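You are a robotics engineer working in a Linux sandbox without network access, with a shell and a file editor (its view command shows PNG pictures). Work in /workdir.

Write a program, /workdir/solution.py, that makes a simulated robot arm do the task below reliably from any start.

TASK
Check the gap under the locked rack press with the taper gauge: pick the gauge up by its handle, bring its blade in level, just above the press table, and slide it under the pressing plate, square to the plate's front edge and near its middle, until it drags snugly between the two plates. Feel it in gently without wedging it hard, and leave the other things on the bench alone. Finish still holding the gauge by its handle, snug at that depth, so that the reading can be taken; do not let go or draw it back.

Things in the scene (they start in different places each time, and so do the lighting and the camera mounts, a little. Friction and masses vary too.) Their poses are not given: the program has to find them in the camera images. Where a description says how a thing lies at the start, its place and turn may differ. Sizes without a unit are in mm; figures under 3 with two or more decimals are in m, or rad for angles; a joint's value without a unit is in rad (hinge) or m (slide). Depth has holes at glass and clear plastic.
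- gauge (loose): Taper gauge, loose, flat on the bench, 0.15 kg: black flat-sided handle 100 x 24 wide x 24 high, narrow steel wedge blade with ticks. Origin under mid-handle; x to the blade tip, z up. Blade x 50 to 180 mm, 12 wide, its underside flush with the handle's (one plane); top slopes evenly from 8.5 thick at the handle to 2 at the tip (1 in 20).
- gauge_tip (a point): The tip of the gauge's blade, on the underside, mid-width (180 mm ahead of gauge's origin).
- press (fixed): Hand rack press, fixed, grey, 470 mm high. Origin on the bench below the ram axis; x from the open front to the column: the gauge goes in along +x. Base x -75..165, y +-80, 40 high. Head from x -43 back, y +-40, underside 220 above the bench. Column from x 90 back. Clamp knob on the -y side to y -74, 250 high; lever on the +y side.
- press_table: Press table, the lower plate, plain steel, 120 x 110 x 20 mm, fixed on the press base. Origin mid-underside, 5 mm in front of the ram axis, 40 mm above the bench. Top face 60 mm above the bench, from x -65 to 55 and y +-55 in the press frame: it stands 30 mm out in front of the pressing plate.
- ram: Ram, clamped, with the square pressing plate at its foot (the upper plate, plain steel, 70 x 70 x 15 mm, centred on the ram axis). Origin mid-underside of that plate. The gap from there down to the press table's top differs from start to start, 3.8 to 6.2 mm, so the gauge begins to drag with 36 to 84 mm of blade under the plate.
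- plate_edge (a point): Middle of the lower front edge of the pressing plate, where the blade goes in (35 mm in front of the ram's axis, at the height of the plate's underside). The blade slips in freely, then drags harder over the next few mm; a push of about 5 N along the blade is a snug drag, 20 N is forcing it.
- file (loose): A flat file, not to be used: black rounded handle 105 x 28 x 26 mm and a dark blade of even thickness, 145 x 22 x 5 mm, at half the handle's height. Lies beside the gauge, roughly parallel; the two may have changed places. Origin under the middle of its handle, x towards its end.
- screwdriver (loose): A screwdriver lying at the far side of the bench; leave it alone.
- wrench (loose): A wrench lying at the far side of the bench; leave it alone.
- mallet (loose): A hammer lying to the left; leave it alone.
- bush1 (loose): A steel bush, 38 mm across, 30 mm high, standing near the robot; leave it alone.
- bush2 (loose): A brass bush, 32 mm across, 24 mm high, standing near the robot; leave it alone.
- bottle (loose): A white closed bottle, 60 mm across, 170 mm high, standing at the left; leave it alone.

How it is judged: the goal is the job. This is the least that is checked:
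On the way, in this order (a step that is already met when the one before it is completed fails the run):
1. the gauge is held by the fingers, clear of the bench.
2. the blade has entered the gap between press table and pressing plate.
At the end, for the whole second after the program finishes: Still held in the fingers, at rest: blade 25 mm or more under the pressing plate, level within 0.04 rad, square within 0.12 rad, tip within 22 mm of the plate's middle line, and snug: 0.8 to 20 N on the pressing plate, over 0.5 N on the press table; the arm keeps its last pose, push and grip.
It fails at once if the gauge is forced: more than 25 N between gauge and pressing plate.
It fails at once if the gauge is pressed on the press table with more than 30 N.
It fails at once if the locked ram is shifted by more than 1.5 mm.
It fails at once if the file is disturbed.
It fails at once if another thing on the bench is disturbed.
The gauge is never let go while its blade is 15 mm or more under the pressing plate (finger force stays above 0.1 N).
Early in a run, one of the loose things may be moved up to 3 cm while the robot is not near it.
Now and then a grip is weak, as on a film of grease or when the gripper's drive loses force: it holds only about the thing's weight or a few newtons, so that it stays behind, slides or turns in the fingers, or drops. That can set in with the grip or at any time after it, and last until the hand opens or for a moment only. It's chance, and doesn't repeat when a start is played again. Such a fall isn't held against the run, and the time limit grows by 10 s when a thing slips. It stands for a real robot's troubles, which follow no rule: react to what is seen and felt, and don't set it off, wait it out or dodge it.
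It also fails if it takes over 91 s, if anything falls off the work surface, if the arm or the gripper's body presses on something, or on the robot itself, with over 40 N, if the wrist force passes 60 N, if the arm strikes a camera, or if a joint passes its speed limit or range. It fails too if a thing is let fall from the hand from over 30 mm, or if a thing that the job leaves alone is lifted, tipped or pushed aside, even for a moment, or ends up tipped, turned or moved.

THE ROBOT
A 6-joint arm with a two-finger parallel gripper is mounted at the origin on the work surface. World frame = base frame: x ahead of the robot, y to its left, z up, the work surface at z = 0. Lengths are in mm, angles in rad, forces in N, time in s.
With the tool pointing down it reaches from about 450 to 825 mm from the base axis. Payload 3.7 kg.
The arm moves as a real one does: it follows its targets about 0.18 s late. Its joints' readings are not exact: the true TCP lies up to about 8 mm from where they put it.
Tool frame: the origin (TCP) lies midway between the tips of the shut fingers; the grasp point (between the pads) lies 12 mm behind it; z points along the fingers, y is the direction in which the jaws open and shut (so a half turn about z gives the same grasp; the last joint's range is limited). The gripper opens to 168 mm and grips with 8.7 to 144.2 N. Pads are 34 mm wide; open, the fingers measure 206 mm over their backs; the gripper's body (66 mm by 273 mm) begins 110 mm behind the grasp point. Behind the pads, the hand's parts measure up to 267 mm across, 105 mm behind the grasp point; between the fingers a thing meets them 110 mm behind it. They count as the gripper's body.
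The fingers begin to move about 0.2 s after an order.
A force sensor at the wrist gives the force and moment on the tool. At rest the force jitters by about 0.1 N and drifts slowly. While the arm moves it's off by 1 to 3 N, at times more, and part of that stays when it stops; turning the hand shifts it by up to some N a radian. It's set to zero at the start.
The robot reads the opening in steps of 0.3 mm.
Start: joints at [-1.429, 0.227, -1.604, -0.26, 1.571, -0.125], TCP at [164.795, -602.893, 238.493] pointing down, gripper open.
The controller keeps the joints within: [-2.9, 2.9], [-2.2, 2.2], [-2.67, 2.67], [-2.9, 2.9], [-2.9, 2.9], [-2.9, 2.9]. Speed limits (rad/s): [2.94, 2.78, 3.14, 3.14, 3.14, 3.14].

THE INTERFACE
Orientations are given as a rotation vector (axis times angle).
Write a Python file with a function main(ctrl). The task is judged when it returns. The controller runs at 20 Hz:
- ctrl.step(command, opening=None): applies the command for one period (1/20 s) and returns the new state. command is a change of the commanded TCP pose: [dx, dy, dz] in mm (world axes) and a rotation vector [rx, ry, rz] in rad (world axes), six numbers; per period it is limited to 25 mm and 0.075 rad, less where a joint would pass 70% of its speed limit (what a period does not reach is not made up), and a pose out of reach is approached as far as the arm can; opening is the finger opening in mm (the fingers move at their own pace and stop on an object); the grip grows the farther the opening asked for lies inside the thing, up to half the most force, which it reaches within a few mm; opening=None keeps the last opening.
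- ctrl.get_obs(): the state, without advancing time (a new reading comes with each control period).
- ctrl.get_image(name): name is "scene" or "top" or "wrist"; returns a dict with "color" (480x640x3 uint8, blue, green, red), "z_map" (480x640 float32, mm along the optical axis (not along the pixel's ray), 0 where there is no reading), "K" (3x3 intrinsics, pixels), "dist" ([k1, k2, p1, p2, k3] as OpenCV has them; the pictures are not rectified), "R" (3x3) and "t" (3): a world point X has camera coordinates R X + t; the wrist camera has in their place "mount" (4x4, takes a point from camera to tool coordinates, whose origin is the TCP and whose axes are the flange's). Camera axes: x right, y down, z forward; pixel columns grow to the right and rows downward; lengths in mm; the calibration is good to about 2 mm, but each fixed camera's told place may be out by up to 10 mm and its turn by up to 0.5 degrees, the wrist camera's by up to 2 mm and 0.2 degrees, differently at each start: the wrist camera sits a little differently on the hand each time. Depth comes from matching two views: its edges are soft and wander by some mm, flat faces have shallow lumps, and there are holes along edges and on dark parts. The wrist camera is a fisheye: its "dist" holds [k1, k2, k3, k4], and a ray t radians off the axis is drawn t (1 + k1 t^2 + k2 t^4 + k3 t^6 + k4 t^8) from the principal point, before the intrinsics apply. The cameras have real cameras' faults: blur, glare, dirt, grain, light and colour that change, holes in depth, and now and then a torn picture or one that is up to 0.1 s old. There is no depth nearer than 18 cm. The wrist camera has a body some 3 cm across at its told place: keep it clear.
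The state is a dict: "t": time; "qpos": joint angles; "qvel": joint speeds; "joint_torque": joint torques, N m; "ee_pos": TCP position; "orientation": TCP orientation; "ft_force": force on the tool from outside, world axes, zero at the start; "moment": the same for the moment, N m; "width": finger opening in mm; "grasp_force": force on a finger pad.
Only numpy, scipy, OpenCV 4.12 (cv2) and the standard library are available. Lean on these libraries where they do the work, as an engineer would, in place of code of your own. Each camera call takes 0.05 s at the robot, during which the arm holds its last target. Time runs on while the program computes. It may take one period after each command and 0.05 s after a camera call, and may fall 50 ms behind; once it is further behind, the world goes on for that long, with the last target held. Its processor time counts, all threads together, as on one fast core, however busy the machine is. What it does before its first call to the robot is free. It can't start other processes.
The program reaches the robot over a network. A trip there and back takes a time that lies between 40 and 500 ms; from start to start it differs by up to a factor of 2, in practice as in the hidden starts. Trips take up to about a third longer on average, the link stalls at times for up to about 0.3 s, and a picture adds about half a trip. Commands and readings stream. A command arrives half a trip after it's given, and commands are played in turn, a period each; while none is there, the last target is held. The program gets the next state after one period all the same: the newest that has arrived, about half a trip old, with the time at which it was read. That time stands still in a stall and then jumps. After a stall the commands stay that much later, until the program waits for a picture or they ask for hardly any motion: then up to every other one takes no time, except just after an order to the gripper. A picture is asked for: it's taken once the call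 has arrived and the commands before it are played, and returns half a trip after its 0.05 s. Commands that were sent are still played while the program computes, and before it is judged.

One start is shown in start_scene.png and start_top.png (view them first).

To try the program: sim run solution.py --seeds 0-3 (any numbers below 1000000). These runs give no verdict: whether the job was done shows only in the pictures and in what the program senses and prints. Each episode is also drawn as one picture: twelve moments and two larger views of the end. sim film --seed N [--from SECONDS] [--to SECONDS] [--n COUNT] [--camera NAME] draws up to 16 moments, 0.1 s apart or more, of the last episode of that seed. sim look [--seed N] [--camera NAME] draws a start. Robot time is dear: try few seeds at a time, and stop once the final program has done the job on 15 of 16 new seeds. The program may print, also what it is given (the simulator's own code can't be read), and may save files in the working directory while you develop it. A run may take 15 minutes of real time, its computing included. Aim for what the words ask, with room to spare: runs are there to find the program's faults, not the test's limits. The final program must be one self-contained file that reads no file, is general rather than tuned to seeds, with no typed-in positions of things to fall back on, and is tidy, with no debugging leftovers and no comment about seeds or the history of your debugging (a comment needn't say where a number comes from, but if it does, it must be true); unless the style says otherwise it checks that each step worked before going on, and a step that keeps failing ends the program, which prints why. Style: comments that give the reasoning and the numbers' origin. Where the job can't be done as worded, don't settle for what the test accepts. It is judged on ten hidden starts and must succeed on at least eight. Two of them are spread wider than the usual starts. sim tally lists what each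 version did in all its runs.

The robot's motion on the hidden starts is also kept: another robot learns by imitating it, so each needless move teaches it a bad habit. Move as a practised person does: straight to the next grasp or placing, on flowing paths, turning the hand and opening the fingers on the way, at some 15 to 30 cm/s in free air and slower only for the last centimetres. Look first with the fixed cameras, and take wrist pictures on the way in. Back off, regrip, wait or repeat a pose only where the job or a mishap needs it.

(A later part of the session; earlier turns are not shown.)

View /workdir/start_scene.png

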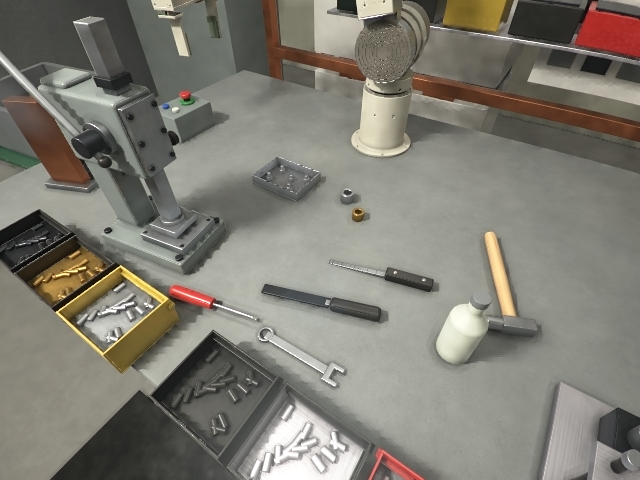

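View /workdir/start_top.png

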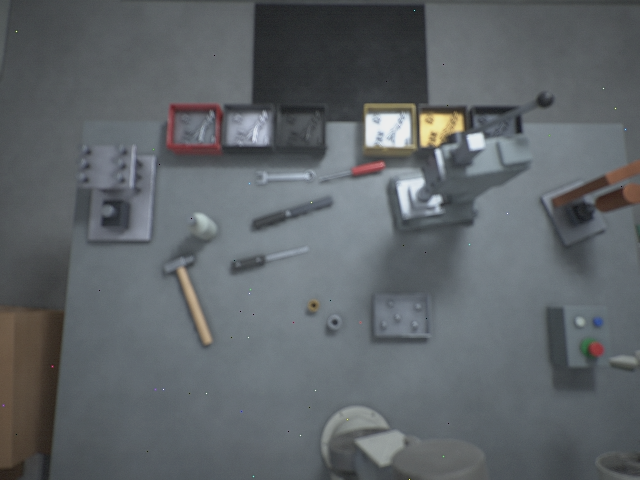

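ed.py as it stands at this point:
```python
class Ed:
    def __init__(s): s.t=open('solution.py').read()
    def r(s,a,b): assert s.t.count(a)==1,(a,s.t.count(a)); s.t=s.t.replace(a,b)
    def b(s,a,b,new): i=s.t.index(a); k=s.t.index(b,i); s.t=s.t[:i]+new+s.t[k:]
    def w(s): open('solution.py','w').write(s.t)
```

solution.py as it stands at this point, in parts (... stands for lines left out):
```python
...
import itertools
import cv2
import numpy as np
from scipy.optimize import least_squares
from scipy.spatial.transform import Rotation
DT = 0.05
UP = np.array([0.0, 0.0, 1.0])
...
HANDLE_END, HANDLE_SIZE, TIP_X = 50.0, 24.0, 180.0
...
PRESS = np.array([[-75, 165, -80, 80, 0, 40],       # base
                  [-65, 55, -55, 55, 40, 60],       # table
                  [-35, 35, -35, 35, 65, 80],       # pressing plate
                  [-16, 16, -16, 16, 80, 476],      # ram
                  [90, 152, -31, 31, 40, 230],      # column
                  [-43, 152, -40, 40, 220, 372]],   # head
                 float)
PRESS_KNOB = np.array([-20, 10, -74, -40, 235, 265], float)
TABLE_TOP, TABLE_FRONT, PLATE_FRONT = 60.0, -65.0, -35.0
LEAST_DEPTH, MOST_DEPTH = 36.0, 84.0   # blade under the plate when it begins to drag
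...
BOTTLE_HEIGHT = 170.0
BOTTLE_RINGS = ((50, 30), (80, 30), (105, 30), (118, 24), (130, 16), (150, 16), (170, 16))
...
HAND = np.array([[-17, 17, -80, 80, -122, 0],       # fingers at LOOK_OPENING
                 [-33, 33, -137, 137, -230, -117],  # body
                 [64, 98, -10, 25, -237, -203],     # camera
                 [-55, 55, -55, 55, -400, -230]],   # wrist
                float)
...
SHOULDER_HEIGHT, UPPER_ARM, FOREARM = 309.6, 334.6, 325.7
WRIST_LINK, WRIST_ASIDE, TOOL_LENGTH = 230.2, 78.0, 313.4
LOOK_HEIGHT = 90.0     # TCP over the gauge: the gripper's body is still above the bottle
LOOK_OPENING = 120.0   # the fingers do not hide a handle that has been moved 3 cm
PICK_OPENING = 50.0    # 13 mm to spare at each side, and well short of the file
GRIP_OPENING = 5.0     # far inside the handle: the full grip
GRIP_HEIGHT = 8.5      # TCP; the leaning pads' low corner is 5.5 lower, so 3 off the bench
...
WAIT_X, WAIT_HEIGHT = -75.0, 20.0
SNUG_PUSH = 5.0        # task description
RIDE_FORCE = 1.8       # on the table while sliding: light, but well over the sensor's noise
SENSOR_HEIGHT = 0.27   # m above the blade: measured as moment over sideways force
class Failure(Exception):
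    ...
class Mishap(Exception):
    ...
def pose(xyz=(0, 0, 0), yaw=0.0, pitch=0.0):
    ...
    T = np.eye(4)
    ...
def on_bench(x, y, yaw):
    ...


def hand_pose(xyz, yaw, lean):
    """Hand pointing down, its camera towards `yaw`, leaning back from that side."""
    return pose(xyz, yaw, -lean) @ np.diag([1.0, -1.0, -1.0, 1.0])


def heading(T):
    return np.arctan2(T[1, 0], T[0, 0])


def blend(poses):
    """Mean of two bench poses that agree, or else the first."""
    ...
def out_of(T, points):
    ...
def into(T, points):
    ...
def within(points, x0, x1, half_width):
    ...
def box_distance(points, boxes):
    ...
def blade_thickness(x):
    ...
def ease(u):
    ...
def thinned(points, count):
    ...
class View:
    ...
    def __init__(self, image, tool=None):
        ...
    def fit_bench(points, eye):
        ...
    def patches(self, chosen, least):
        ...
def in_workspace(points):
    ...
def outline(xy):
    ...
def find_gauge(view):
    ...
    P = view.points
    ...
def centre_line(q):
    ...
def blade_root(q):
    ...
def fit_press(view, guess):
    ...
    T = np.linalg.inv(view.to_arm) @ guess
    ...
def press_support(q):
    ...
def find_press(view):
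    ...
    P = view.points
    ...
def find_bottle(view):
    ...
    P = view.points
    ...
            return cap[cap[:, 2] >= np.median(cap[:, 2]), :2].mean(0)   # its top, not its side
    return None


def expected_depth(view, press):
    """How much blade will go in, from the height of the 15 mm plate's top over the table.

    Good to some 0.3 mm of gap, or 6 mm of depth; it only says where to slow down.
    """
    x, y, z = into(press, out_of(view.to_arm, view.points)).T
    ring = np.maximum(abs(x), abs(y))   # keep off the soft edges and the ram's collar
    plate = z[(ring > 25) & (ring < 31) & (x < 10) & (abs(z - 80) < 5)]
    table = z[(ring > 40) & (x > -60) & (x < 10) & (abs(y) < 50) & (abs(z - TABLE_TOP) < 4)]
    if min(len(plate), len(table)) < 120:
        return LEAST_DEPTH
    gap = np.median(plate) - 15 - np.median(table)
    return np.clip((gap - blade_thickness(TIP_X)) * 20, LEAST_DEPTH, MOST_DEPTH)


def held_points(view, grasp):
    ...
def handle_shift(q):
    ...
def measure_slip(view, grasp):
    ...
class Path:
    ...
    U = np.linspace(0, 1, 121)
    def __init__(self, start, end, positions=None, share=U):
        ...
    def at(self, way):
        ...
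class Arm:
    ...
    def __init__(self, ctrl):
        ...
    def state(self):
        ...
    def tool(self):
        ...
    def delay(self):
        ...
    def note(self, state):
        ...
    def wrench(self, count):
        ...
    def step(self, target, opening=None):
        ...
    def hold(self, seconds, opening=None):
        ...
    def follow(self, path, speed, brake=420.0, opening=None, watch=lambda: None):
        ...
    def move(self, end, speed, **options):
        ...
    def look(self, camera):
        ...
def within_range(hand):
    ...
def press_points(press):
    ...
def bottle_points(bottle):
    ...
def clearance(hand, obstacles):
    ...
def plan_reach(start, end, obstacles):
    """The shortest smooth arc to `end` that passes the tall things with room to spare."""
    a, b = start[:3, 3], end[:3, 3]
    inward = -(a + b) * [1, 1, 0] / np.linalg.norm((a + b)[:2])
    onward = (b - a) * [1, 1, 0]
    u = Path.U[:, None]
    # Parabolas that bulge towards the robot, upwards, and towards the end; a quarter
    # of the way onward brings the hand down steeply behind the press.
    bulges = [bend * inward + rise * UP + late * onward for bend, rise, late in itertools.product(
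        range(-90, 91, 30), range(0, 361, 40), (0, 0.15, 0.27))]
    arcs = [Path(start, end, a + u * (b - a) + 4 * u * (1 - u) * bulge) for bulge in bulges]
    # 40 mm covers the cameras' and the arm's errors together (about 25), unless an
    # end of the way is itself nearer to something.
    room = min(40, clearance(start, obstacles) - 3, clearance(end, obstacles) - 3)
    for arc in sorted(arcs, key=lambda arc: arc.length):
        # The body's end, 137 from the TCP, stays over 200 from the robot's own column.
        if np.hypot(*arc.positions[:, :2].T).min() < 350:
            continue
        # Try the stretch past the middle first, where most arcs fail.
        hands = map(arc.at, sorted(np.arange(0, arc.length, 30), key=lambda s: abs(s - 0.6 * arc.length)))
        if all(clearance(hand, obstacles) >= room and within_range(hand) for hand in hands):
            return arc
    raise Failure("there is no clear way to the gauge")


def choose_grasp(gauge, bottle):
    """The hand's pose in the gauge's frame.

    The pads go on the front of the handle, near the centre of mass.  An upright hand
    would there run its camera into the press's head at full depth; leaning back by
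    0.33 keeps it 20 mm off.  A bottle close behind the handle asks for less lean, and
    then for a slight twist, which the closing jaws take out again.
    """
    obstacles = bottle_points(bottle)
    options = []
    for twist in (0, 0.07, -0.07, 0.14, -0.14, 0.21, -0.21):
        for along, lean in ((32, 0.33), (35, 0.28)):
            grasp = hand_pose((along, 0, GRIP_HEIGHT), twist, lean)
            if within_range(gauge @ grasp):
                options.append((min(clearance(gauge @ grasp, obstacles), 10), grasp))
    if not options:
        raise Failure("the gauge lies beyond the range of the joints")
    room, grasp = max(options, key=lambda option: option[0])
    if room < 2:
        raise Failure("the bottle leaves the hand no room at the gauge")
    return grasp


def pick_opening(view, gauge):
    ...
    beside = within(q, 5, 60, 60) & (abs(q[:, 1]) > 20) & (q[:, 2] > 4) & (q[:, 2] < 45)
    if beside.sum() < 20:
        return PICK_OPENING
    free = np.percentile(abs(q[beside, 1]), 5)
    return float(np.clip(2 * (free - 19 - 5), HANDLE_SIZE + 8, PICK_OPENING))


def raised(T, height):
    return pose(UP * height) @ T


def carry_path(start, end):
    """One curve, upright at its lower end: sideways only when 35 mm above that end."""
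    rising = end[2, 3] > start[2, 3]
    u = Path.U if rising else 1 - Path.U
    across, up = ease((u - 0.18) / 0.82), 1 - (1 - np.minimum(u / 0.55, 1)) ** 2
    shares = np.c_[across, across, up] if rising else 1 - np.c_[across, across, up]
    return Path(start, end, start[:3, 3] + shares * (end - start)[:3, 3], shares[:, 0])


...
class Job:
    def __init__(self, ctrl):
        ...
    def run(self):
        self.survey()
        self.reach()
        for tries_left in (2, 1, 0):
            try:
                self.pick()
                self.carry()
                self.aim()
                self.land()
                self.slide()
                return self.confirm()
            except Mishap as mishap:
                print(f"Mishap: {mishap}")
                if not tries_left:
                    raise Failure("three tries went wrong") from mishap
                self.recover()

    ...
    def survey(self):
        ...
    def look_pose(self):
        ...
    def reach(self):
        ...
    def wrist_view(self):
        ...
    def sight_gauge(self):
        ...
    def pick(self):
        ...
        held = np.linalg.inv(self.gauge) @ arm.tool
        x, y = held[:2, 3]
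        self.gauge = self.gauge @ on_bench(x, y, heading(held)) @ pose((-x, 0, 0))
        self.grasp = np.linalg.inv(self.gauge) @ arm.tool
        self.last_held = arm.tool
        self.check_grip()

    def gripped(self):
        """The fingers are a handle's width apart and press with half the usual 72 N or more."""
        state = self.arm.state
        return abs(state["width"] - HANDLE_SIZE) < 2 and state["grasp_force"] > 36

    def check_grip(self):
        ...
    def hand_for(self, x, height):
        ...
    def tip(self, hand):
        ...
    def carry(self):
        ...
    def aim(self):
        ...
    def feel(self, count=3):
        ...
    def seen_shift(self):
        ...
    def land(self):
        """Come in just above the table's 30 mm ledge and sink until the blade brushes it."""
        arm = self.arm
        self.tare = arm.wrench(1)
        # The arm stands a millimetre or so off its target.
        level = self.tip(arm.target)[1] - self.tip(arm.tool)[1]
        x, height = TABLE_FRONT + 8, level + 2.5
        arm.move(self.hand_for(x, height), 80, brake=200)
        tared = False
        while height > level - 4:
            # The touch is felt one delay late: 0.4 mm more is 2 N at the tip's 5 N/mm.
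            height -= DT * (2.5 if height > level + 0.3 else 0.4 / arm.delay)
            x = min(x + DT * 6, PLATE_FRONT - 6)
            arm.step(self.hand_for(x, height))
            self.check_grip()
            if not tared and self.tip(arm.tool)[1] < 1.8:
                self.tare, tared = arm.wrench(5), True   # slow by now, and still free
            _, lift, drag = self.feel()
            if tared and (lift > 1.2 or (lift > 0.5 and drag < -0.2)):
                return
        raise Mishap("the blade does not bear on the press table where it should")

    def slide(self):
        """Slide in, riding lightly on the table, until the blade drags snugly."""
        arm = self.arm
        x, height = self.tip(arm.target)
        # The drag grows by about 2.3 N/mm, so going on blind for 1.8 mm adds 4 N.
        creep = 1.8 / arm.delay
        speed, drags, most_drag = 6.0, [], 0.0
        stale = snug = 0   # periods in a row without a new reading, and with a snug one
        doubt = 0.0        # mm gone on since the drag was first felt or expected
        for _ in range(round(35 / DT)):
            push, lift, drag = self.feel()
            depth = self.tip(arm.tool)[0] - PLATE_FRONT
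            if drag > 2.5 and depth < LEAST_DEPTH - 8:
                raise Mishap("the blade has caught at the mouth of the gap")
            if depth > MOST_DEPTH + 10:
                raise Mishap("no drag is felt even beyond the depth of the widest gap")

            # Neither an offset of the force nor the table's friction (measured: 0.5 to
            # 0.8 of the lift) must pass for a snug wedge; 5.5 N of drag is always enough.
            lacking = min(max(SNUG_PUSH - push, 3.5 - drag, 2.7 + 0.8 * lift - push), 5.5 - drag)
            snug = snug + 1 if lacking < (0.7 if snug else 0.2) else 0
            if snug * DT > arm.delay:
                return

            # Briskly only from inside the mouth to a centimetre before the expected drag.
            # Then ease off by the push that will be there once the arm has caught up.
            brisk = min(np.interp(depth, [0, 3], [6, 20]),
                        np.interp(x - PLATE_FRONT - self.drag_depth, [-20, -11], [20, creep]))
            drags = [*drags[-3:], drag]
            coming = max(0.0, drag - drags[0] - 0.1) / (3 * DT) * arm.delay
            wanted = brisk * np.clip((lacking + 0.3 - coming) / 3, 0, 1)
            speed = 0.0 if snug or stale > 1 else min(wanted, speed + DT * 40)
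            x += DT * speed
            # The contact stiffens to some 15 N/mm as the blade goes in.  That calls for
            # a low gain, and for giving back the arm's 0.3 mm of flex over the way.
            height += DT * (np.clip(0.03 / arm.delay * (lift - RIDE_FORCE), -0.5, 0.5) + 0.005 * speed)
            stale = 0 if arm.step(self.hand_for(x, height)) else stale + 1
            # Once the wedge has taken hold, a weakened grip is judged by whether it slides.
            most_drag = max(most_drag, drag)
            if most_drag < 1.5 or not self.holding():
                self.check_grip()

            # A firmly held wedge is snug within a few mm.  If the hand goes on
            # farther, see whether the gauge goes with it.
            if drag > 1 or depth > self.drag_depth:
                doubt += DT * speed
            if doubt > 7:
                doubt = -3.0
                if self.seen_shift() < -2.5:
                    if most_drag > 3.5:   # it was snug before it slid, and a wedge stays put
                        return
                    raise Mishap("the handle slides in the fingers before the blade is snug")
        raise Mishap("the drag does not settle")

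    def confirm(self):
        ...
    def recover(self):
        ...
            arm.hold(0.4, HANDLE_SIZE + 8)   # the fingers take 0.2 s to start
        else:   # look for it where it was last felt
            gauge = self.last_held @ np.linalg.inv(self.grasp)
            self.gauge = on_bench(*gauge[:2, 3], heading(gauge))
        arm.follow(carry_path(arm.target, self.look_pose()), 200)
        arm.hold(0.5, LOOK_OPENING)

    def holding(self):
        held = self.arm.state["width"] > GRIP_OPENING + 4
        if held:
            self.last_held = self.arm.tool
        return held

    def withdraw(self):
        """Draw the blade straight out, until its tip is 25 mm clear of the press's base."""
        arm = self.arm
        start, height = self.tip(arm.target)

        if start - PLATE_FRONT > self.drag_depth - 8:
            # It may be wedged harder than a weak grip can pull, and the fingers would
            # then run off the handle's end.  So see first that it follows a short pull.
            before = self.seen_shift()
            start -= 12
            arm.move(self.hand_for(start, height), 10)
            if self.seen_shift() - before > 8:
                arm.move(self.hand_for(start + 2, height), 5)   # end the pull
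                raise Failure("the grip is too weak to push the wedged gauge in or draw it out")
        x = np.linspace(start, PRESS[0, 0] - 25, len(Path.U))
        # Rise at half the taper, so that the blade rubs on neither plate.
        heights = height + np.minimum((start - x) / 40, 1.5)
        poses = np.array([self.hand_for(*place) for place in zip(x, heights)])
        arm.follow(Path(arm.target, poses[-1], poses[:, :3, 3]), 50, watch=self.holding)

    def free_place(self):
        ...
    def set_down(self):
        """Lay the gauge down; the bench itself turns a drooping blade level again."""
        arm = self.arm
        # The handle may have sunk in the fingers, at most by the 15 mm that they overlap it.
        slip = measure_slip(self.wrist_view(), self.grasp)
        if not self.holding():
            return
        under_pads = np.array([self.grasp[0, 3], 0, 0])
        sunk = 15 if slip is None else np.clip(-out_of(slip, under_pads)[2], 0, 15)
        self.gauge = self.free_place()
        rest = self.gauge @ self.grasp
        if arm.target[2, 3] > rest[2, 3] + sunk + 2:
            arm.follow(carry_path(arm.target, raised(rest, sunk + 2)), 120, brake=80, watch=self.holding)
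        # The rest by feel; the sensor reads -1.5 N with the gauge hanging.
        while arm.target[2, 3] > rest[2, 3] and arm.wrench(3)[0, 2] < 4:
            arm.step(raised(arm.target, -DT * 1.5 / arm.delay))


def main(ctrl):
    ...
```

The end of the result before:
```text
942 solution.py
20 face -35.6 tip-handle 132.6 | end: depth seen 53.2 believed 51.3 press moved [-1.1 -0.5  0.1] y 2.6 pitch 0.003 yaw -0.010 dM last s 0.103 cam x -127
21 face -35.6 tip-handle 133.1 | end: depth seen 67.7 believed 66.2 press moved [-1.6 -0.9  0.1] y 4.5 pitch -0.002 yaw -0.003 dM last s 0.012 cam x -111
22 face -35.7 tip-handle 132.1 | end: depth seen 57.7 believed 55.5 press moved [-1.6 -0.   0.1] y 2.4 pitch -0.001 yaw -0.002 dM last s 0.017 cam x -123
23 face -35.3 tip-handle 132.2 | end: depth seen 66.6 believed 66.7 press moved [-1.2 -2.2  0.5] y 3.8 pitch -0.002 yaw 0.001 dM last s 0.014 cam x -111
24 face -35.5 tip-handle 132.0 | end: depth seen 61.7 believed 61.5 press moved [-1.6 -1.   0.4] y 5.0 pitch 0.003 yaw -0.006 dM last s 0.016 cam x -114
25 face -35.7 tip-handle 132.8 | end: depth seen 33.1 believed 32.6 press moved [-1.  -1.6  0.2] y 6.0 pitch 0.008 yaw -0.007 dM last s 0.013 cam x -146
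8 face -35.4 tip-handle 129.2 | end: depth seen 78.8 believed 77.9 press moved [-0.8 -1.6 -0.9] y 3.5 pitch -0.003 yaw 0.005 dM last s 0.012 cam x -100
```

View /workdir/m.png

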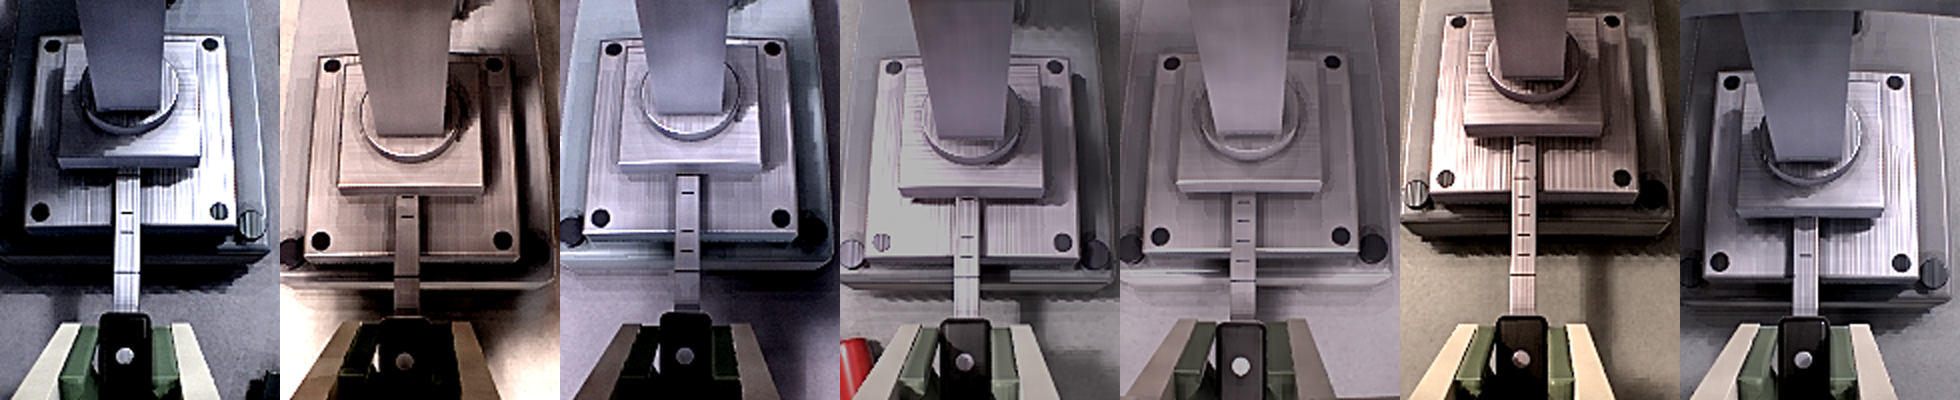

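```bash
cd /workdir; python3 - <<'E'
from ed import Ed
e=Ed()
e.r("x = min(x + DT * 6, PLATE_FRONT - 6)","x = min(x + DT * 6, PLATE_FRONT - 9)   # the tip's x is known to about 3 mm")
e.r("depth < LEAST_DEPTH - 8:","depth < LEAST_DEPTH / 2:")
e.r("[-20, -11], [20, creep]","[-22, -13], [20, creep]")
e.r("Good to some 0.3 mm of gap, or 6 mm of depth; it only says where to slow down.","The drag may be felt up to 10 mm sooner; this only says where to slow down.")
e.r("            if tared and (lift > 1.2 or (lift > 0.5 and drag < -0.2)):\n                return\n","""            # A touch lifts the tip, which also shows as a nose-up moment.
            brushed = lift > 1.2 or (lift > 0.5 and drag < -0.2)
            if lift > 4 or (tared and brushed):
                return
""")
e.r("0.33 keeps it 20 mm off.  A bottle close behind the handle asks for less lean, and\n    then","0.33 keeps it over 20 mm off.  A bottle close behind the handle asks for less lean,\n    and then")
e.r("""        hands = map(arc.at, sorted(np.arange(0, arc.length, 30), key=lambda s: abs(s - 0.6 * arc.length)))
""","""        ways = np.arange(0, arc.length, 30)
        hands = map(arc.at, ways[np.argsort(abs(ways - 0.6 * arc.length))])
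""")
e.r("""            arm.follow(carry_path(arm.target, raised(rest, sunk + 2)), 120, brake=80, watch=self.holding)
""","""            path = carry_path(arm.target, raised(rest, sunk + 2))
            arm.follow(path, 120, brake=80, watch=self.holding)
""")
e.r("sideways only when 35 mm above that end.","sideways only above half its rise.")
h='''    def holding(self):
        held = self.arm.state["width"] > GRIP_OPENING + 4
        if held:
            self.last_held = self.arm.tool
        return held

'''
e.r(h,""); e.r("    def gripped(self):",h.replace("(self):\n",'(self):\n        """Whether anything is between the fingers; notes where that was last so."""\n')+"    def gripped(self):")
r='''def raised(T, height):
    return pose(UP * height) @ T


'''
e.r(r,""); e.r("def heading(T):",r+"def heading(T):")
e.r("        start, height = self.tip(arm.target)\n\n","        start, height = self.tip(arm.target)\n")
e.r("                return self.confirm()\n","                self.confirm()\n                return\n")
e.w()
E
sed -n '1,/^def choose_grasp/p' solution.py; grep -E "^\s*(def|class) " solution.py | sort | uniq -d
```

```bash
cd /workdir; sim run solution.py --seeds 100-107
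```

```text
"""Check the gap under the rack press with the taper gauge.

The fixed cameras give the rough places of gauge, press and bottle.  They, and the
joint readings, are out by about a centimetre, while the blade has only 1.8 mm to
spare in the narrowest gap.  So one wrist picture above the gauge and one in front
of the press give both poses relative to the hand, and the rest is done by feel.

Units: mm, rad, N, s.  Poses are 4x4 matrices.
"""
import itertools

import cv2
import numpy as np
from scipy.optimize import least_squares
from scipy.spatial.transform import Rotation

DT = 0.05
UP = np.array([0.0, 0.0, 1.0])

# Gauge, in its own frame (task description).
HANDLE_END, HANDLE_SIZE, TIP_X = 50.0, 24.0, 180.0

# Press, in its own frame.  Boxes are (x0, x1, y0, y1, z0, z1).  The first three are
# from the task description, with a middling gap of 5; what it leaves open about the
# others was measured in the depth pictures.
PRESS = np.array([[-75, 165, -80, 80, 0, 40],       # base
                  [-65, 55, -55, 55, 40, 60],       # table
                  [-35, 35, -35, 35, 65, 80],       # pressing plate
                  [-16, 16, -16, 16, 80, 476],      # ram
                  [90, 152, -31, 31, 40, 230],      # column
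                  [-43, 152, -40, 40, 220, 372]],   # head
                 float)
PRESS_KNOB = np.array([-20, 10, -74, -40, 235, 265], float)
TABLE_TOP, TABLE_FRONT, PLATE_FRONT = 60.0, -65.0, -35.0
LEAST_DEPTH, MOST_DEPTH = 36.0, 84.0   # blade under the plate when it begins to drag

# Bottle: (height, radius).  Stated sizes, with the shoulder as measured in depth.
BOTTLE_HEIGHT = 170.0
BOTTLE_RINGS = ((50, 30), (80, 30), (105, 30), (118, 24), (130, 16), (150, 16), (170, 16))

# Hand, in the tool frame: stated sizes, and the camera at its told mount.  The
# wrist's box is a generous guess from the pictures.
HAND = np.array([[-17, 17, -80, 80, -122, 0],       # fingers at LOOK_OPENING
                 [-33, 33, -137, 137, -230, -117],  # body
                 [64, 98, -10, 25, -237, -203],     # camera
                 [-55, 55, -55, 55, -400, -230]],   # wrist
                float)
# The arm's lengths, fitted to its joint and TCP readings.
SHOULDER_HEIGHT, UPPER_ARM, FOREARM = 309.6, 334.6, 325.7
WRIST_LINK, WRIST_ASIDE, TOOL_LENGTH = 230.2, 78.0, 313.4

LOOK_HEIGHT = 90.0     # TCP over the gauge: the gripper's body is still above the bottle
LOOK_OPENING = 120.0   # the fingers do not hide a handle that has been moved 3 cm
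PICK_OPENING = 50.0    # 13 mm to spare at each side, and well short of the file
GRIP_OPENING = 5.0     # far inside the handle: the full grip
GRIP_HEIGHT = 8.5      # TCP; the leaning pads' low corner is 5.5 lower, so 3 off the bench

# The tip's place for the picture of the press: 40 short of the plate and 20 above the
# table, which is safe with the fixed cameras' and the arm's errors.
WAIT_X, WAIT_HEIGHT = -75.0, 20.0
SNUG_PUSH = 5.0        # task description
RIDE_FORCE = 1.8       # on the table while sliding: light, but well over the sensor's noise
SENSOR_HEIGHT = 0.27   # m above the blade: measured as moment over sideways force


class Failure(Exception):
    """The job cannot go on."""


class Mishap(Exception):
    """A step went wrong in a way that a fresh grip may put right."""


# ---------------------------------------------------------------- geometry

def pose(xyz=(0, 0, 0), yaw=0.0, pitch=0.0):
    """Pose turned about z, then about its own y (a positive pitch dips the x axis)."""
    T = np.eye(4)
    T[:3, :3] = Rotation.from_euler("ZY", [yaw, pitch]).as_matrix()
    T[:3, 3] = xyz
    return T


def on_bench(x, y, yaw):
    return pose((x, y, 0), yaw)


def hand_pose(xyz, yaw, lean):
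    """Hand pointing down, its camera towards `yaw`, leaning back from that side."""
    return pose(xyz, yaw, -lean) @ np.diag([1.0, -1.0, -1.0, 1.0])


def raised(T, height):
    return pose(UP * height) @ T


def heading(T):
    return np.arctan2(T[1, 0], T[0, 0])


def blend(poses):
    """Mean of two bench poses that agree, or else the first."""
    first, last = poses[0], poses[-1]
    gap = np.linalg.inv(first) @ last
    if np.linalg.norm(gap[:2, 3]) > 45 or abs(heading(gap)) > 0.3:
        return first
    return first @ on_bench(*gap[:2, 3] / 2, heading(gap) / 2)


def out_of(T, points):
    return points @ T[:3, :3].T + T[:3, 3]


def into(T, points):
    return (points - T[:3, 3]) @ T[:3, :3]


def within(points, x0, x1, half_width):
    return (points[:, 0] > x0) & (points[:, 0] < x1) & (abs(points[:, 1]) < half_width)


def box_distance(points, boxes):
    """Signed distance from each point to the nearest box."""
    d = np.maximum(boxes[:, 0::2] - points[:, None], points[:, None] - boxes[:, 1::2])
    return (np.linalg.norm(np.maximum(d, 0), axis=2) + np.minimum(d.max(2), 0)).min(1)


def blade_thickness(x):
    return 2.0 + (TIP_X - x) / 20.0


def ease(u):
    u = np.clip(u, 0.0, 1.0)
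    return u * u * (3 - 2 * u)


def thinned(points, count):
    return points[::max(1, len(points) // count)]


# ---------------------------------------------------------------- seeing

class View:
    """A depth picture as points in a frame whose z = 0 is the bench as seen in it.

    `to_arm` takes that frame to the one in which the arm is commanded.  For a fixed
    camera a tilted or raised bench is the camera's error and is dropped; for the
    wrist camera it is mostly the arm's, and so has to go into the commands.
    """

    def __init__(self, image, tool=None):
        if tool is None:
            rows, cols = slice(0, 480), slice(0, 640)
            undistort = cv2.undistortPoints
            camera = np.eye(4)
            camera[:3, :3], camera[:3, 3] = image["R"].T, -image["R"].T @ image["t"]
        else:
            # The rest of the fisheye picture is the gripper's body and far surroundings.
            rows, cols = slice(0, 330), slice(130, 510)
            undistort = cv2.fisheye.undistortPoints
            camera = tool @ image["mount"]
        depth = image["z_map"][rows, cols]
        self.valid = depth > 0
        v, u = np.nonzero(self.valid)
        if len(u) < 5000:
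            raise ValueError("hardly any depth")
        pixels = np.c_[u + cols.start, v + rows.start].astype(float)
        rays = undistort(pixels[:, None], image["K"], np.asarray(image["dist"]))[:, 0]
        points = out_of(camera, np.c_[rays, np.ones(len(u))] * depth[v, u, None])
        bench = self.fit_bench(points, camera[:3, 3])
        self.points = into(bench, points)
        self.colors = image["color"][rows, cols][v, u]
        self.to_arm = np.eye(4) if tool is None else bench
        self.tool = tool

    @staticmethod
    def fit_bench(points, eye):
        """The bench's frame, as a small turn about the camera and a shift in height."""
        p = thinned(points, 8000)
        p = p[(abs(p[:, 2]) < 30) & in_workspace(p)]
        if len(p) < 200:
            raise ValueError("no bench in view")
        A = np.c_[p[:, :2], np.ones(len(p))]
        plane = np.array([0, 0, np.median(p[:, 2])])
        for tolerance in (10, 5, 3, 2.5):
            flat = abs(A @ plane - p[:, 2]) < tolerance
            plane = np.linalg.lstsq(A[flat], p[flat, 2], rcond=None)[0]
        T = np.eye(4)
        T[:3, :3] = Rotation.from_rotvec([plane[1], -plane[0], 0]).as_matrix()
        T[:3, 3] = eye - T[:3, :3] @ eye
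        return T @ pose(UP * np.median(into(T, p[flat])[:, 2]))

    def patches(self, chosen, least):
        """Index arrays of the connected groups of chosen points, small holes bridged."""
        mask = np.zeros(self.valid.shape, np.uint8)
        mask[self.valid] = chosen
        bridge = 3 if self.tool is None else 9   # pixels: about a centimetre either way
        mask = cv2.morphologyEx(mask, cv2.MORPH_CLOSE, np.ones((bridge, bridge), np.uint8))
        index = np.flatnonzero(chosen)
        labels = cv2.connectedComponents(mask)[1][self.valid][index]
        return [index[labels == k] for k in np.flatnonzero(np.bincount(labels) >= least)]


def in_workspace(points):
    """Ahead of the robot and within its reach, with a wide margin."""
    reach = np.hypot(points[:, 0], points[:, 1])
    return (points[:, 0] > 200) & (reach > 300) & (reach < 950)


def outline(xy):
    """Centre, heading, length and width of the evenly filled rectangle like `xy`."""
    spread, axes = np.linalg.eigh(np.cov(xy.T))
    width, length = np.sqrt(12 * np.maximum(spread, 0))
    return xy.mean(0), np.arctan2(axes[1, 1], axes[0, 1]), length, width


def find_gauge(view):
    """Pose of the gauge lying on the bench, or None.

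    Three handles are of about this size.  The screwdriver's is red, and the file's
    blade stands 15 mm above the bench where the gauge's is only 5 to 8.
    """
    P = view.points
    # The wrist camera sees only the handle's front part, often with holes in it.
    shortest = 75 if view.tool is None else 25
    found = []
    for patch in view.patches((P[:, 2] > 18.5) & (P[:, 2] < 45) & in_workspace(P), 80):
        centre, yaw, length, width = outline(P[patch, :2])
        top = np.percentile(P[patch, 2], 70)
        if not (shortest < length < 120 and 12 < width < 32 and 21 < top < 29):
            continue
        nearby = np.linalg.norm(P[:, :2] - centre, axis=1) < 170
        _, green, red = np.median(view.colors[patch], axis=0) / (
            1 + np.median(thinned(view.colors[nearby], 500), axis=0))   # relative to the bench
        if red - green > 0.28:
            continue
        around = P[nearby]
        # A whole handle tells its own heading; for a stub, search for the blade.
        skews = [0] if length > 75 else np.linspace(-0.42, 0.42, 15) * min(1, 45 / length) ** 2
        for flip, skew in itertools.product((0, np.pi), skews):
            T = on_bench(*centre, yaw + flip + skew)
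            T = T @ pose((np.percentile(into(T, P[patch])[:, 0], 99) - HANDLE_END, 0, 0))
            q = into(T, thinned(around, 12000))
            blade = q[within(q, 60, 120, 5)]
            if len(blade) > 15:
                found.append((np.median(abs(blade[:, 2] - blade_thickness(blade[:, 0]))), T, around))
    misfit, T, around = min(found, key=lambda f: f[0], default=(np.inf, None, None))
    if misfit > 3.5:   # bare bench would be 6.5 out, the file's blade 8.5
        return None
    if view.tool is not None:
        T = T @ centre_line(into(T, around))
        T = T @ blade_root(into(T, around))
    return view.to_arm @ T


def centre_line(q):
    """Correction to a gauge pose from the line through the middles of its sections."""
    middles = []
    for x in np.arange(-40, 130, 10):
        height = HANDLE_SIZE if x < HANDLE_END else blade_thickness(x)
        section = q[within(q, x, x + 10, 18) & (abs(q[:, 2] / height - 1) < 0.4)]
        if len(section) > 20:
            middles.append((x + 5, np.percentile(section[:, 1], [5, 95]).mean()))
    if len(middles) < 6:
        return np.eye(4)
    x, y = np.transpose(middles)
    shift, turn = least_squares(lambda c: c[0] + c[1] * x - y, [0, 0], loss="cauchy").x
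    return on_bench(0, shift, turn)


def blade_root(q):
    """Correction along x for a hole at the handle's end, from the blade's thickness."""
    blade = q[within(q, HANDLE_END - 2, 130, 3.5) & (abs(q[:, 2] - blade_thickness(q[:, 0])) < 3)]
    if len(blade) < 50:
        return np.eye(4)
    by_thickness = 20 * np.median(blade[:, 2] - blade_thickness(blade[:, 0]))
    unseen = max(0.0, np.percentile(blade[:, 0], 1) - HANDLE_END)
    return pose((np.clip(by_thickness, 0, unseen), 0, 0))


def fit_press(view, guess):
    """Pose of the press fitted near a guess, or None if the points do not bear it out."""
    T = np.linalg.inv(view.to_arm) @ guess
    place = np.array([T[0, 3], T[1, 3], heading(T)])
    high = view.points[view.points[:, 2] > 30]   # above the loose tools
    for margin in (30, 8):
        q = into(on_bench(*place), high)
        p = thinned(high[within(q, -75 - margin, 165, 80 + margin)], 1500)
        if len(p) < 300:
            return None
        fit = least_squares(lambda c: box_distance(into(on_bench(*c), p), PRESS), place,
                            loss="cauchy", f_scale=margin / 5, x_scale=[1, 1, 0.01],
                            ftol=1e-4, max_nfev=20)
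        place = fit.x
    if np.mean(abs(fit.fun) < 5) < 0.6:
        return None
    return view.to_arm @ on_bench(*place)


def press_support(q):
    """Points on the press's faces speak for a pose, bare bench under its base against it."""
    low = q[:, 2] < 15
    return np.sum(abs(box_distance(q[~low], PRESS)) < 10) - np.sum(within(q[low], -65, 155, 70))


def find_press(view):
    """Pose of the press in a fixed camera's view, or None.

    The top of its head, some 190 by 80 at a height of 370, is like nothing else on
    the bench; the middle of what is seen of it lies 30 to 60 behind the ram.
    """
    P = view.points
    for patch in view.patches((abs(P[:, 2] - 372) < 20) & in_workspace(P), 300):
        centre, yaw, length, width = outline(P[patch, :2])
        if not (120 < length < 280 and 40 < width < 150):
            continue
        # Either end may be the front, and a view from the side skews the outline.
        guesses = [on_bench(*centre, yaw + flip + skew) @ pose((-behind, aside, 0))
                   for flip, skew, behind, aside in itertools.product(
                       (0, np.pi), (-0.15, 0, 0.15), (30, 45, 60), (-20, 0, 20))]
        p = thinned(P[np.linalg.norm(P[:, :2] - centre, axis=1) < 180], 700)
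        press = fit_press(view, max(guesses, key=lambda T: press_support(into(T, p))))
        if press is not None:
            return press
    return None


def find_bottle(view):
    """Place (x, y) of the bottle, known by its small cap 170 above the bench, or None."""
    P = view.points
    for patch in view.patches((P[:, 2] > BOTTLE_HEIGHT - 12) & in_workspace(P), 40):
        cap = P[patch]
        _, _, length, width = outline(cap[:, :2])
        if abs(np.percentile(cap[:, 2], 80) - BOTTLE_HEIGHT) < 5 and width > 10 and length < 55:
            return cap[cap[:, 2] >= np.median(cap[:, 2]), :2].mean(0)   # its top, not its side
    return None


def expected_depth(view, press):
    """How much blade will go in, from the height of the 15 mm plate's top over the table.

    The drag may be felt up to 10 mm sooner; this only says where to slow down.
    """
    x, y, z = into(press, out_of(view.to_arm, view.points)).T
    ring = np.maximum(abs(x), abs(y))   # keep off the soft edges and the ram's collar
    plate = z[(ring > 25) & (ring < 31) & (x < 10) & (abs(z - 80) < 5)]
    table = z[(ring > 40) & (x > -60) & (x < 10) & (abs(y) < 50) & (abs(z - TABLE_TOP) < 4)]
    if min(len(plate), len(table)) < 120:
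        return LEAST_DEPTH
    gap = np.median(plate) - 15 - np.median(table)
    return np.clip((gap - blade_thickness(TIP_X)) * 20, LEAST_DEPTH, MOST_DEPTH)


def held_points(view, grasp):
    """Points along the middle of the held gauge, in the frame it should have."""
    q = into(view.tool @ np.linalg.inv(grasp), out_of(view.to_arm, view.points))
    return q[within(q, 15, 165, 4) & (abs(q[:, 2]) < 70) & (view.points[:, 2] > 10)]


def handle_shift(q):
    """The least shift along x that agrees with the points on the handle's and blade's tops."""
    q = q[q[:, 0] < 80]
    handle = q[abs(q[:, 2] - HANDLE_SIZE) < 4, 0]
    blade = q[abs(q[:, 2] - blade_thickness(q[:, 0])) < 3, 0]
    # The blade's first 2.5 mm or more are lost in the soft edge of the handle.
    if len(blade) > 20 and np.percentile(blade, 3) - 2.5 < HANDLE_END:
        return np.percentile(blade, 3) - 2.5 - HANDLE_END
    if len(handle) > 20 and np.percentile(handle, 97) > HANDLE_END:
        return np.percentile(handle, 97) - HANDLE_END
    return 0.0


def measure_slip(view, grasp):
    """Pose of the held gauge relative to where it should be, or None if it is not seen.

    Between flat pads it can only slide along x and z and turn about y.  The line of
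    the blade's top gives the turn and the height, the handle's end gives x.
    """
    q = held_points(view, grasp)
    blade = q[q[:, 0] > 65]
    if len(blade) < 100:
        return None
    # Vote among lines first: the press may lie just beyond and below the blade.
    x, rise = blade[:, 0], blade[:, 2] - blade_thickness(blade[:, 0])
    offsets = [rise + dip * x for dip in np.arange(-0.7, 0.7, 0.02)]
    on_line = max((abs(o - np.median(o)) < 2.5 for o in offsets), key=np.sum)
    if on_line.sum() < 100 or np.ptp(x[on_line]) < 30:
        return None
    slope, height = np.polyfit(x[on_line], rise[on_line], 1)
    slip = pose((0, 0, height), pitch=-np.arctan(slope))
    along = handle_shift(into(slip, q))
    return slip @ pose((along, 0, -along / 20))   # the blade's top stays on its line


# ---------------------------------------------------------------- moving

class Path:
    """Hand poses between two ends: positions, and the share of the turn made at each."""

    U = np.linspace(0, 1, 121)

    def __init__(self, start, end, positions=None, share=U):
        if positions is None:
            positions = start[:3, 3] + np.outer(self.U, end[:3, 3] - start[:3, 3])
        self.positions, self.share = positions, share
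        self.first = start[:3, :3]
        self.turn = Rotation.from_matrix(end[:3, :3] @ self.first.T).as_rotvec()
        # A turn counts as the way that the blade's tip or the body's ends make.
        steps = np.hypot(np.linalg.norm(np.diff(positions, axis=0), axis=1),
                         150 * np.linalg.norm(self.turn) * np.diff(share))
        self.way = np.r_[0, np.cumsum(steps + 1e-9)]
        self.length = self.way[-1]

    def at(self, way):
        T = np.eye(4)
        turn = self.turn * np.interp(way, self.way, self.share)
        T[:3, :3] = Rotation.from_rotvec(turn).as_matrix() @ self.first
        T[:3, 3] = [np.interp(way, self.way, axis) for axis in self.positions.T]
        return T


class Arm:
    """Keeps the commanded pose, which the controller takes only as changes."""

    def __init__(self, ctrl):
        self.ctrl = ctrl
        self.states = [ctrl.get_obs()]
        self.target = self.tool
        self.lags = []

    @property
    def state(self):
        return self.states[-1]

    @property
    def tool(self):
        T = pose(self.state["ee_pos"])
        T[:3, :3] = Rotation.from_rotvec(self.state["orientation"]).as_matrix()
        return T

    @property
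    def delay(self):
        """Time from a command to the reading that shows it: the link plus the arm's lag."""
        return np.clip(np.median(self.lags), 0.3, 1.0)

    def note(self, state):
        """Record a reading; False if it is only the last one again, as in a stall."""
        fresh = state["t"] > self.state["t"]
        if fresh:
            self.states.append(state)
        return fresh

    def wrench(self, count):
        """Force and moment as two rows, averaged over the last readings."""
        return np.mean([[s["ft_force"], s["moment"]] for s in self.states[-count:]], axis=0)

    def step(self, target, opening=None):
        turn = Rotation.from_matrix(target[:3, :3] @ self.target[:3, :3].T).as_rotvec()
        command = np.r_[target[:3, 3] - self.target[:3, 3], turn]
        self.target = target
        return self.note(self.ctrl.step(command, opening))

    def hold(self, seconds, opening=None):
        for _ in range(round(seconds / DT)):
            self.step(self.target, opening)

    def follow(self, path, speed, brake=420.0, opening=None, watch=lambda: None):
        """Run along a path from rest to rest; `watch` may raise a Mishap to break off."""
        way = path.length * ease(np.linspace(0, 1, 201))
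        middle = (way[1:] + way[:-1]) / 2
        pace = np.minimum(speed, np.sqrt(2 * np.minimum(700 * middle, brake * (path.length - middle))))
        times = np.r_[0, np.cumsum(np.diff(way) / pace)]
        ticks = np.interp(np.arange(-DT, times[-1] + 3 * DT, DT), times, way)
        ticks = np.convolve(ticks, np.ones(3) / 3, "valid")   # rounds off the jerks
        sent = []
        for s, stride in zip(ticks, np.diff(ticks, prepend=0)):
            self.step(path.at(s), opening)
            sent.insert(0, self.target[:3, 3])
            if len(sent) > 25 and stride > 5:   # under way long and fast enough to tell
                self.lags.append(DT * np.linalg.norm(sent - self.tool[:3, 3], axis=1).argmin())
            try:
                watch()
            except Mishap:
                for more in np.cumsum(np.linspace(stride, 0, 7)[1:]):   # brake smoothly
                    self.step(path.at(s + more))
                raise

    def move(self, end, speed, **options):
        self.follow(Path(self.target, end), speed, **options)

    def look(self, camera):
        for _ in range(3):
            image = self.ctrl.get_image(camera)
            self.note(self.ctrl.get_obs())
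            try:
                return View(image, self.tool if camera == "wrist" else None)
            except ValueError as error:
                reason = error
        raise Failure(f"the {camera} camera gives no usable picture: {reason}")


# ---------------------------------------------------------------- planning

def within_range(hand):
    """Whether the elbow (limit 2.67) and the last joint (2.9) can take this pose.

    These are the only two joints that come near their limits over this bench.
    """
    wrist = hand[:3, 3] - TOOL_LENGTH * hand[:3, 2]
    swing = np.arctan2(wrist[1], wrist[0]) - np.arcsin(WRIST_ASIDE / np.hypot(*wrist[:2]))
    axis = np.array([np.sin(swing), -np.cos(swing), 0])   # common to joints 2 to 4
    link = np.cross(axis, hand[:3, 2])
    span = wrist + WRIST_ASIDE * axis - WRIST_LINK * link / np.linalg.norm(link) - SHOULDER_HEIGHT * UP
    cos_elbow = (span @ span - UPPER_ARM ** 2 - FOREARM ** 2) / (2 * UPPER_ARM * FOREARM)
    last_joint = np.arctan2(axis @ hand[:3, 0], axis @ hand[:3, 1])
    return np.cos(2.62) < cos_elbow < 1 and abs(last_joint) < 2.86


def press_points(press):
    """Points some 20 mm apart on the parts of the press that the passing hand could meet."""
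    points = []
    for box in (PRESS[3], PRESS[4], PRESS[5], PRESS_KNOB):
        axes = [np.linspace(a, b, int((b - a) / 20) + 2) for a, b in box.reshape(3, 2)]
        axes[1] = box[2:4]   # the two flanks bound it
        points += itertools.product(*axes)
    return out_of(press, np.array(points))


def bottle_points(bottle):
    if bottle is None:
        return np.empty((0, 3))
    return np.array([(bottle[0] + r * np.cos(a), bottle[1] + r * np.sin(a), z)
                     for a in np.linspace(0, 2 * np.pi, 16, endpoint=False)
                     for z, r in BOTTLE_RINGS])


def clearance(hand, obstacles):
    return box_distance(into(hand, obstacles), HAND).min(initial=np.inf)


def plan_reach(start, end, obstacles):
    """The shortest smooth arc to `end` that passes the tall things with room to spare."""
    a, b = start[:3, 3], end[:3, 3]
    inward = -(a + b) * [1, 1, 0] / np.linalg.norm((a + b)[:2])
    onward = (b - a) * [1, 1, 0]
    u = Path.U[:, None]
    # Parabolas that bulge towards the robot, upwards, and towards the end; a quarter
    # of the way onward brings the hand down steeply behind the press.
    bulges = [bend * inward + rise * UP + late * onward for bend, rise, late in itertools.product(
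        range(-90, 91, 30), range(0, 361, 40), (0, 0.15, 0.27))]
    arcs = [Path(start, end, a + u * (b - a) + 4 * u * (1 - u) * bulge) for bulge in bulges]
    # 40 mm covers the cameras' and the arm's errors together (about 25), unless an
    # end of the way is itself nearer to something.
    room = min(40, clearance(start, obstacles) - 3, clearance(end, obstacles) - 3)
    for arc in sorted(arcs, key=lambda arc: arc.length):
        # The body's end, 137 from the TCP, stays over 200 from the robot's own column.
        if np.hypot(*arc.positions[:, :2].T).min() < 350:
            continue
        # Try the stretch past the middle first, where most arcs fail.
        ways = np.arange(0, arc.length, 30)
        hands = map(arc.at, ways[np.argsort(abs(ways - 0.6 * arc.length))])
        if all(clearance(hand, obstacles) >= room and within_range(hand) for hand in hands):
            return arc
    raise Failure("there is no clear way to the gauge")


def choose_grasp(gauge, bottle):
    def __init__(self, ctrl):
```

```text
seed 100: ran (28.23 s, 0.42 s of it while the program computed)
  peaks (forces smoothed over 0.04 s; joint_speed as a share of its limit): {'wrist_N': 7.28, 'joint_speed': 0.31}
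  printed:
    Snug with 82 mm of blade under the plate and a push of 5.7 N.
seed 101: ran (38.91 s, 0.39 s of it while the program computed)
  peaks (forces smoothed over 0.04 s; joint_speed as a share of its limit): {'wrist_N': 16.14, 'joint_speed': 0.3}
  printed:
    Mishap: poor grip: 23.9 mm, 19.5 N
    Snug with 49 mm of blade under the plate and a push of 7.6 N.
seed 102: ran (27.5 s, 0.41 s of it while the program computed)
  peaks (forces smoothed over 0.04 s; joint_speed as a share of its limit): {'wrist_N': 8.87, 'joint_speed': 0.3}
  printed:
    Snug with 69 mm of blade under the plate and a push of 5.3 N.
seed 103: ran (27.92 s, 0.46 s of it while the program computed)
  peaks (forces smoothed over 0.04 s; joint_speed as a share of its limit): {'wrist_N': 9.25, 'joint_speed': 0.31}
  printed:
    Snug with 77 mm of blade under the plate and a push of 6.4 N.
seed 104: ran (24.0 s, 0.38 s of it while the program computed)
  peaks (forces smoothed over 0.04 s; joint_speed as a share of its limit): {'wrist_N': 10.61, 'joint_speed': 0.31}
  printed:
    Snug with 53 mm of blade under the plate and a push of 5.0 N.
seed 105: ran (8.07 s, 0.43 s of it while the program computed)
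  peaks (forces smoothed over 0.04 s; joint_speed as a share of its limit): {'wrist_N': 1.64, 'joint_speed': 0.32}
  printed:
    Stopped: the bottle leaves the hand no room at the gauge.
seed 106: ran (29.56 s, 0.4 s of it while the program computed)
  peaks (forces smoothed over 0.04 s; joint_speed as a share of its limit): {'wrist_N': 6.62, 'joint_speed': 0.3}
  printed:
    Snug with 80 mm of blade under the plate and a push of 6.1 N.
seed 107: stopped at 11.72 s: the force at the wrist passed 60 N (11.72 s, 0.27 s of it while the program computed)
  peaks (forces smoothed over 0.04 s; joint_speed as a share of its limit): {'wrist_N': 60.55, 'joint_speed': 0.33}
  printed:
    Mishap: poor grip: 23.9 mm, 30.4 N
seed 100 drawn, picture: /workdir/pics/film_52_100.png
seed 101 drawn, picture: /workdir/pics/film_52_101.png
seed 102 drawn, picture: /workdir/pics/film_52_102.png
seed 103 drawn, picture: /workdir/pics/film_52_103.png
seed 104 drawn, picture: /workdir/pics/film_52_104.png
seed 105 drawn, picture: /workdir/pics/film_52_105.png
seed 106 drawn, picture: /workdir/pics/film_52_106.png
seed 107 drawn, picture: /workdir/pics/film_52_107.png
8 run
```

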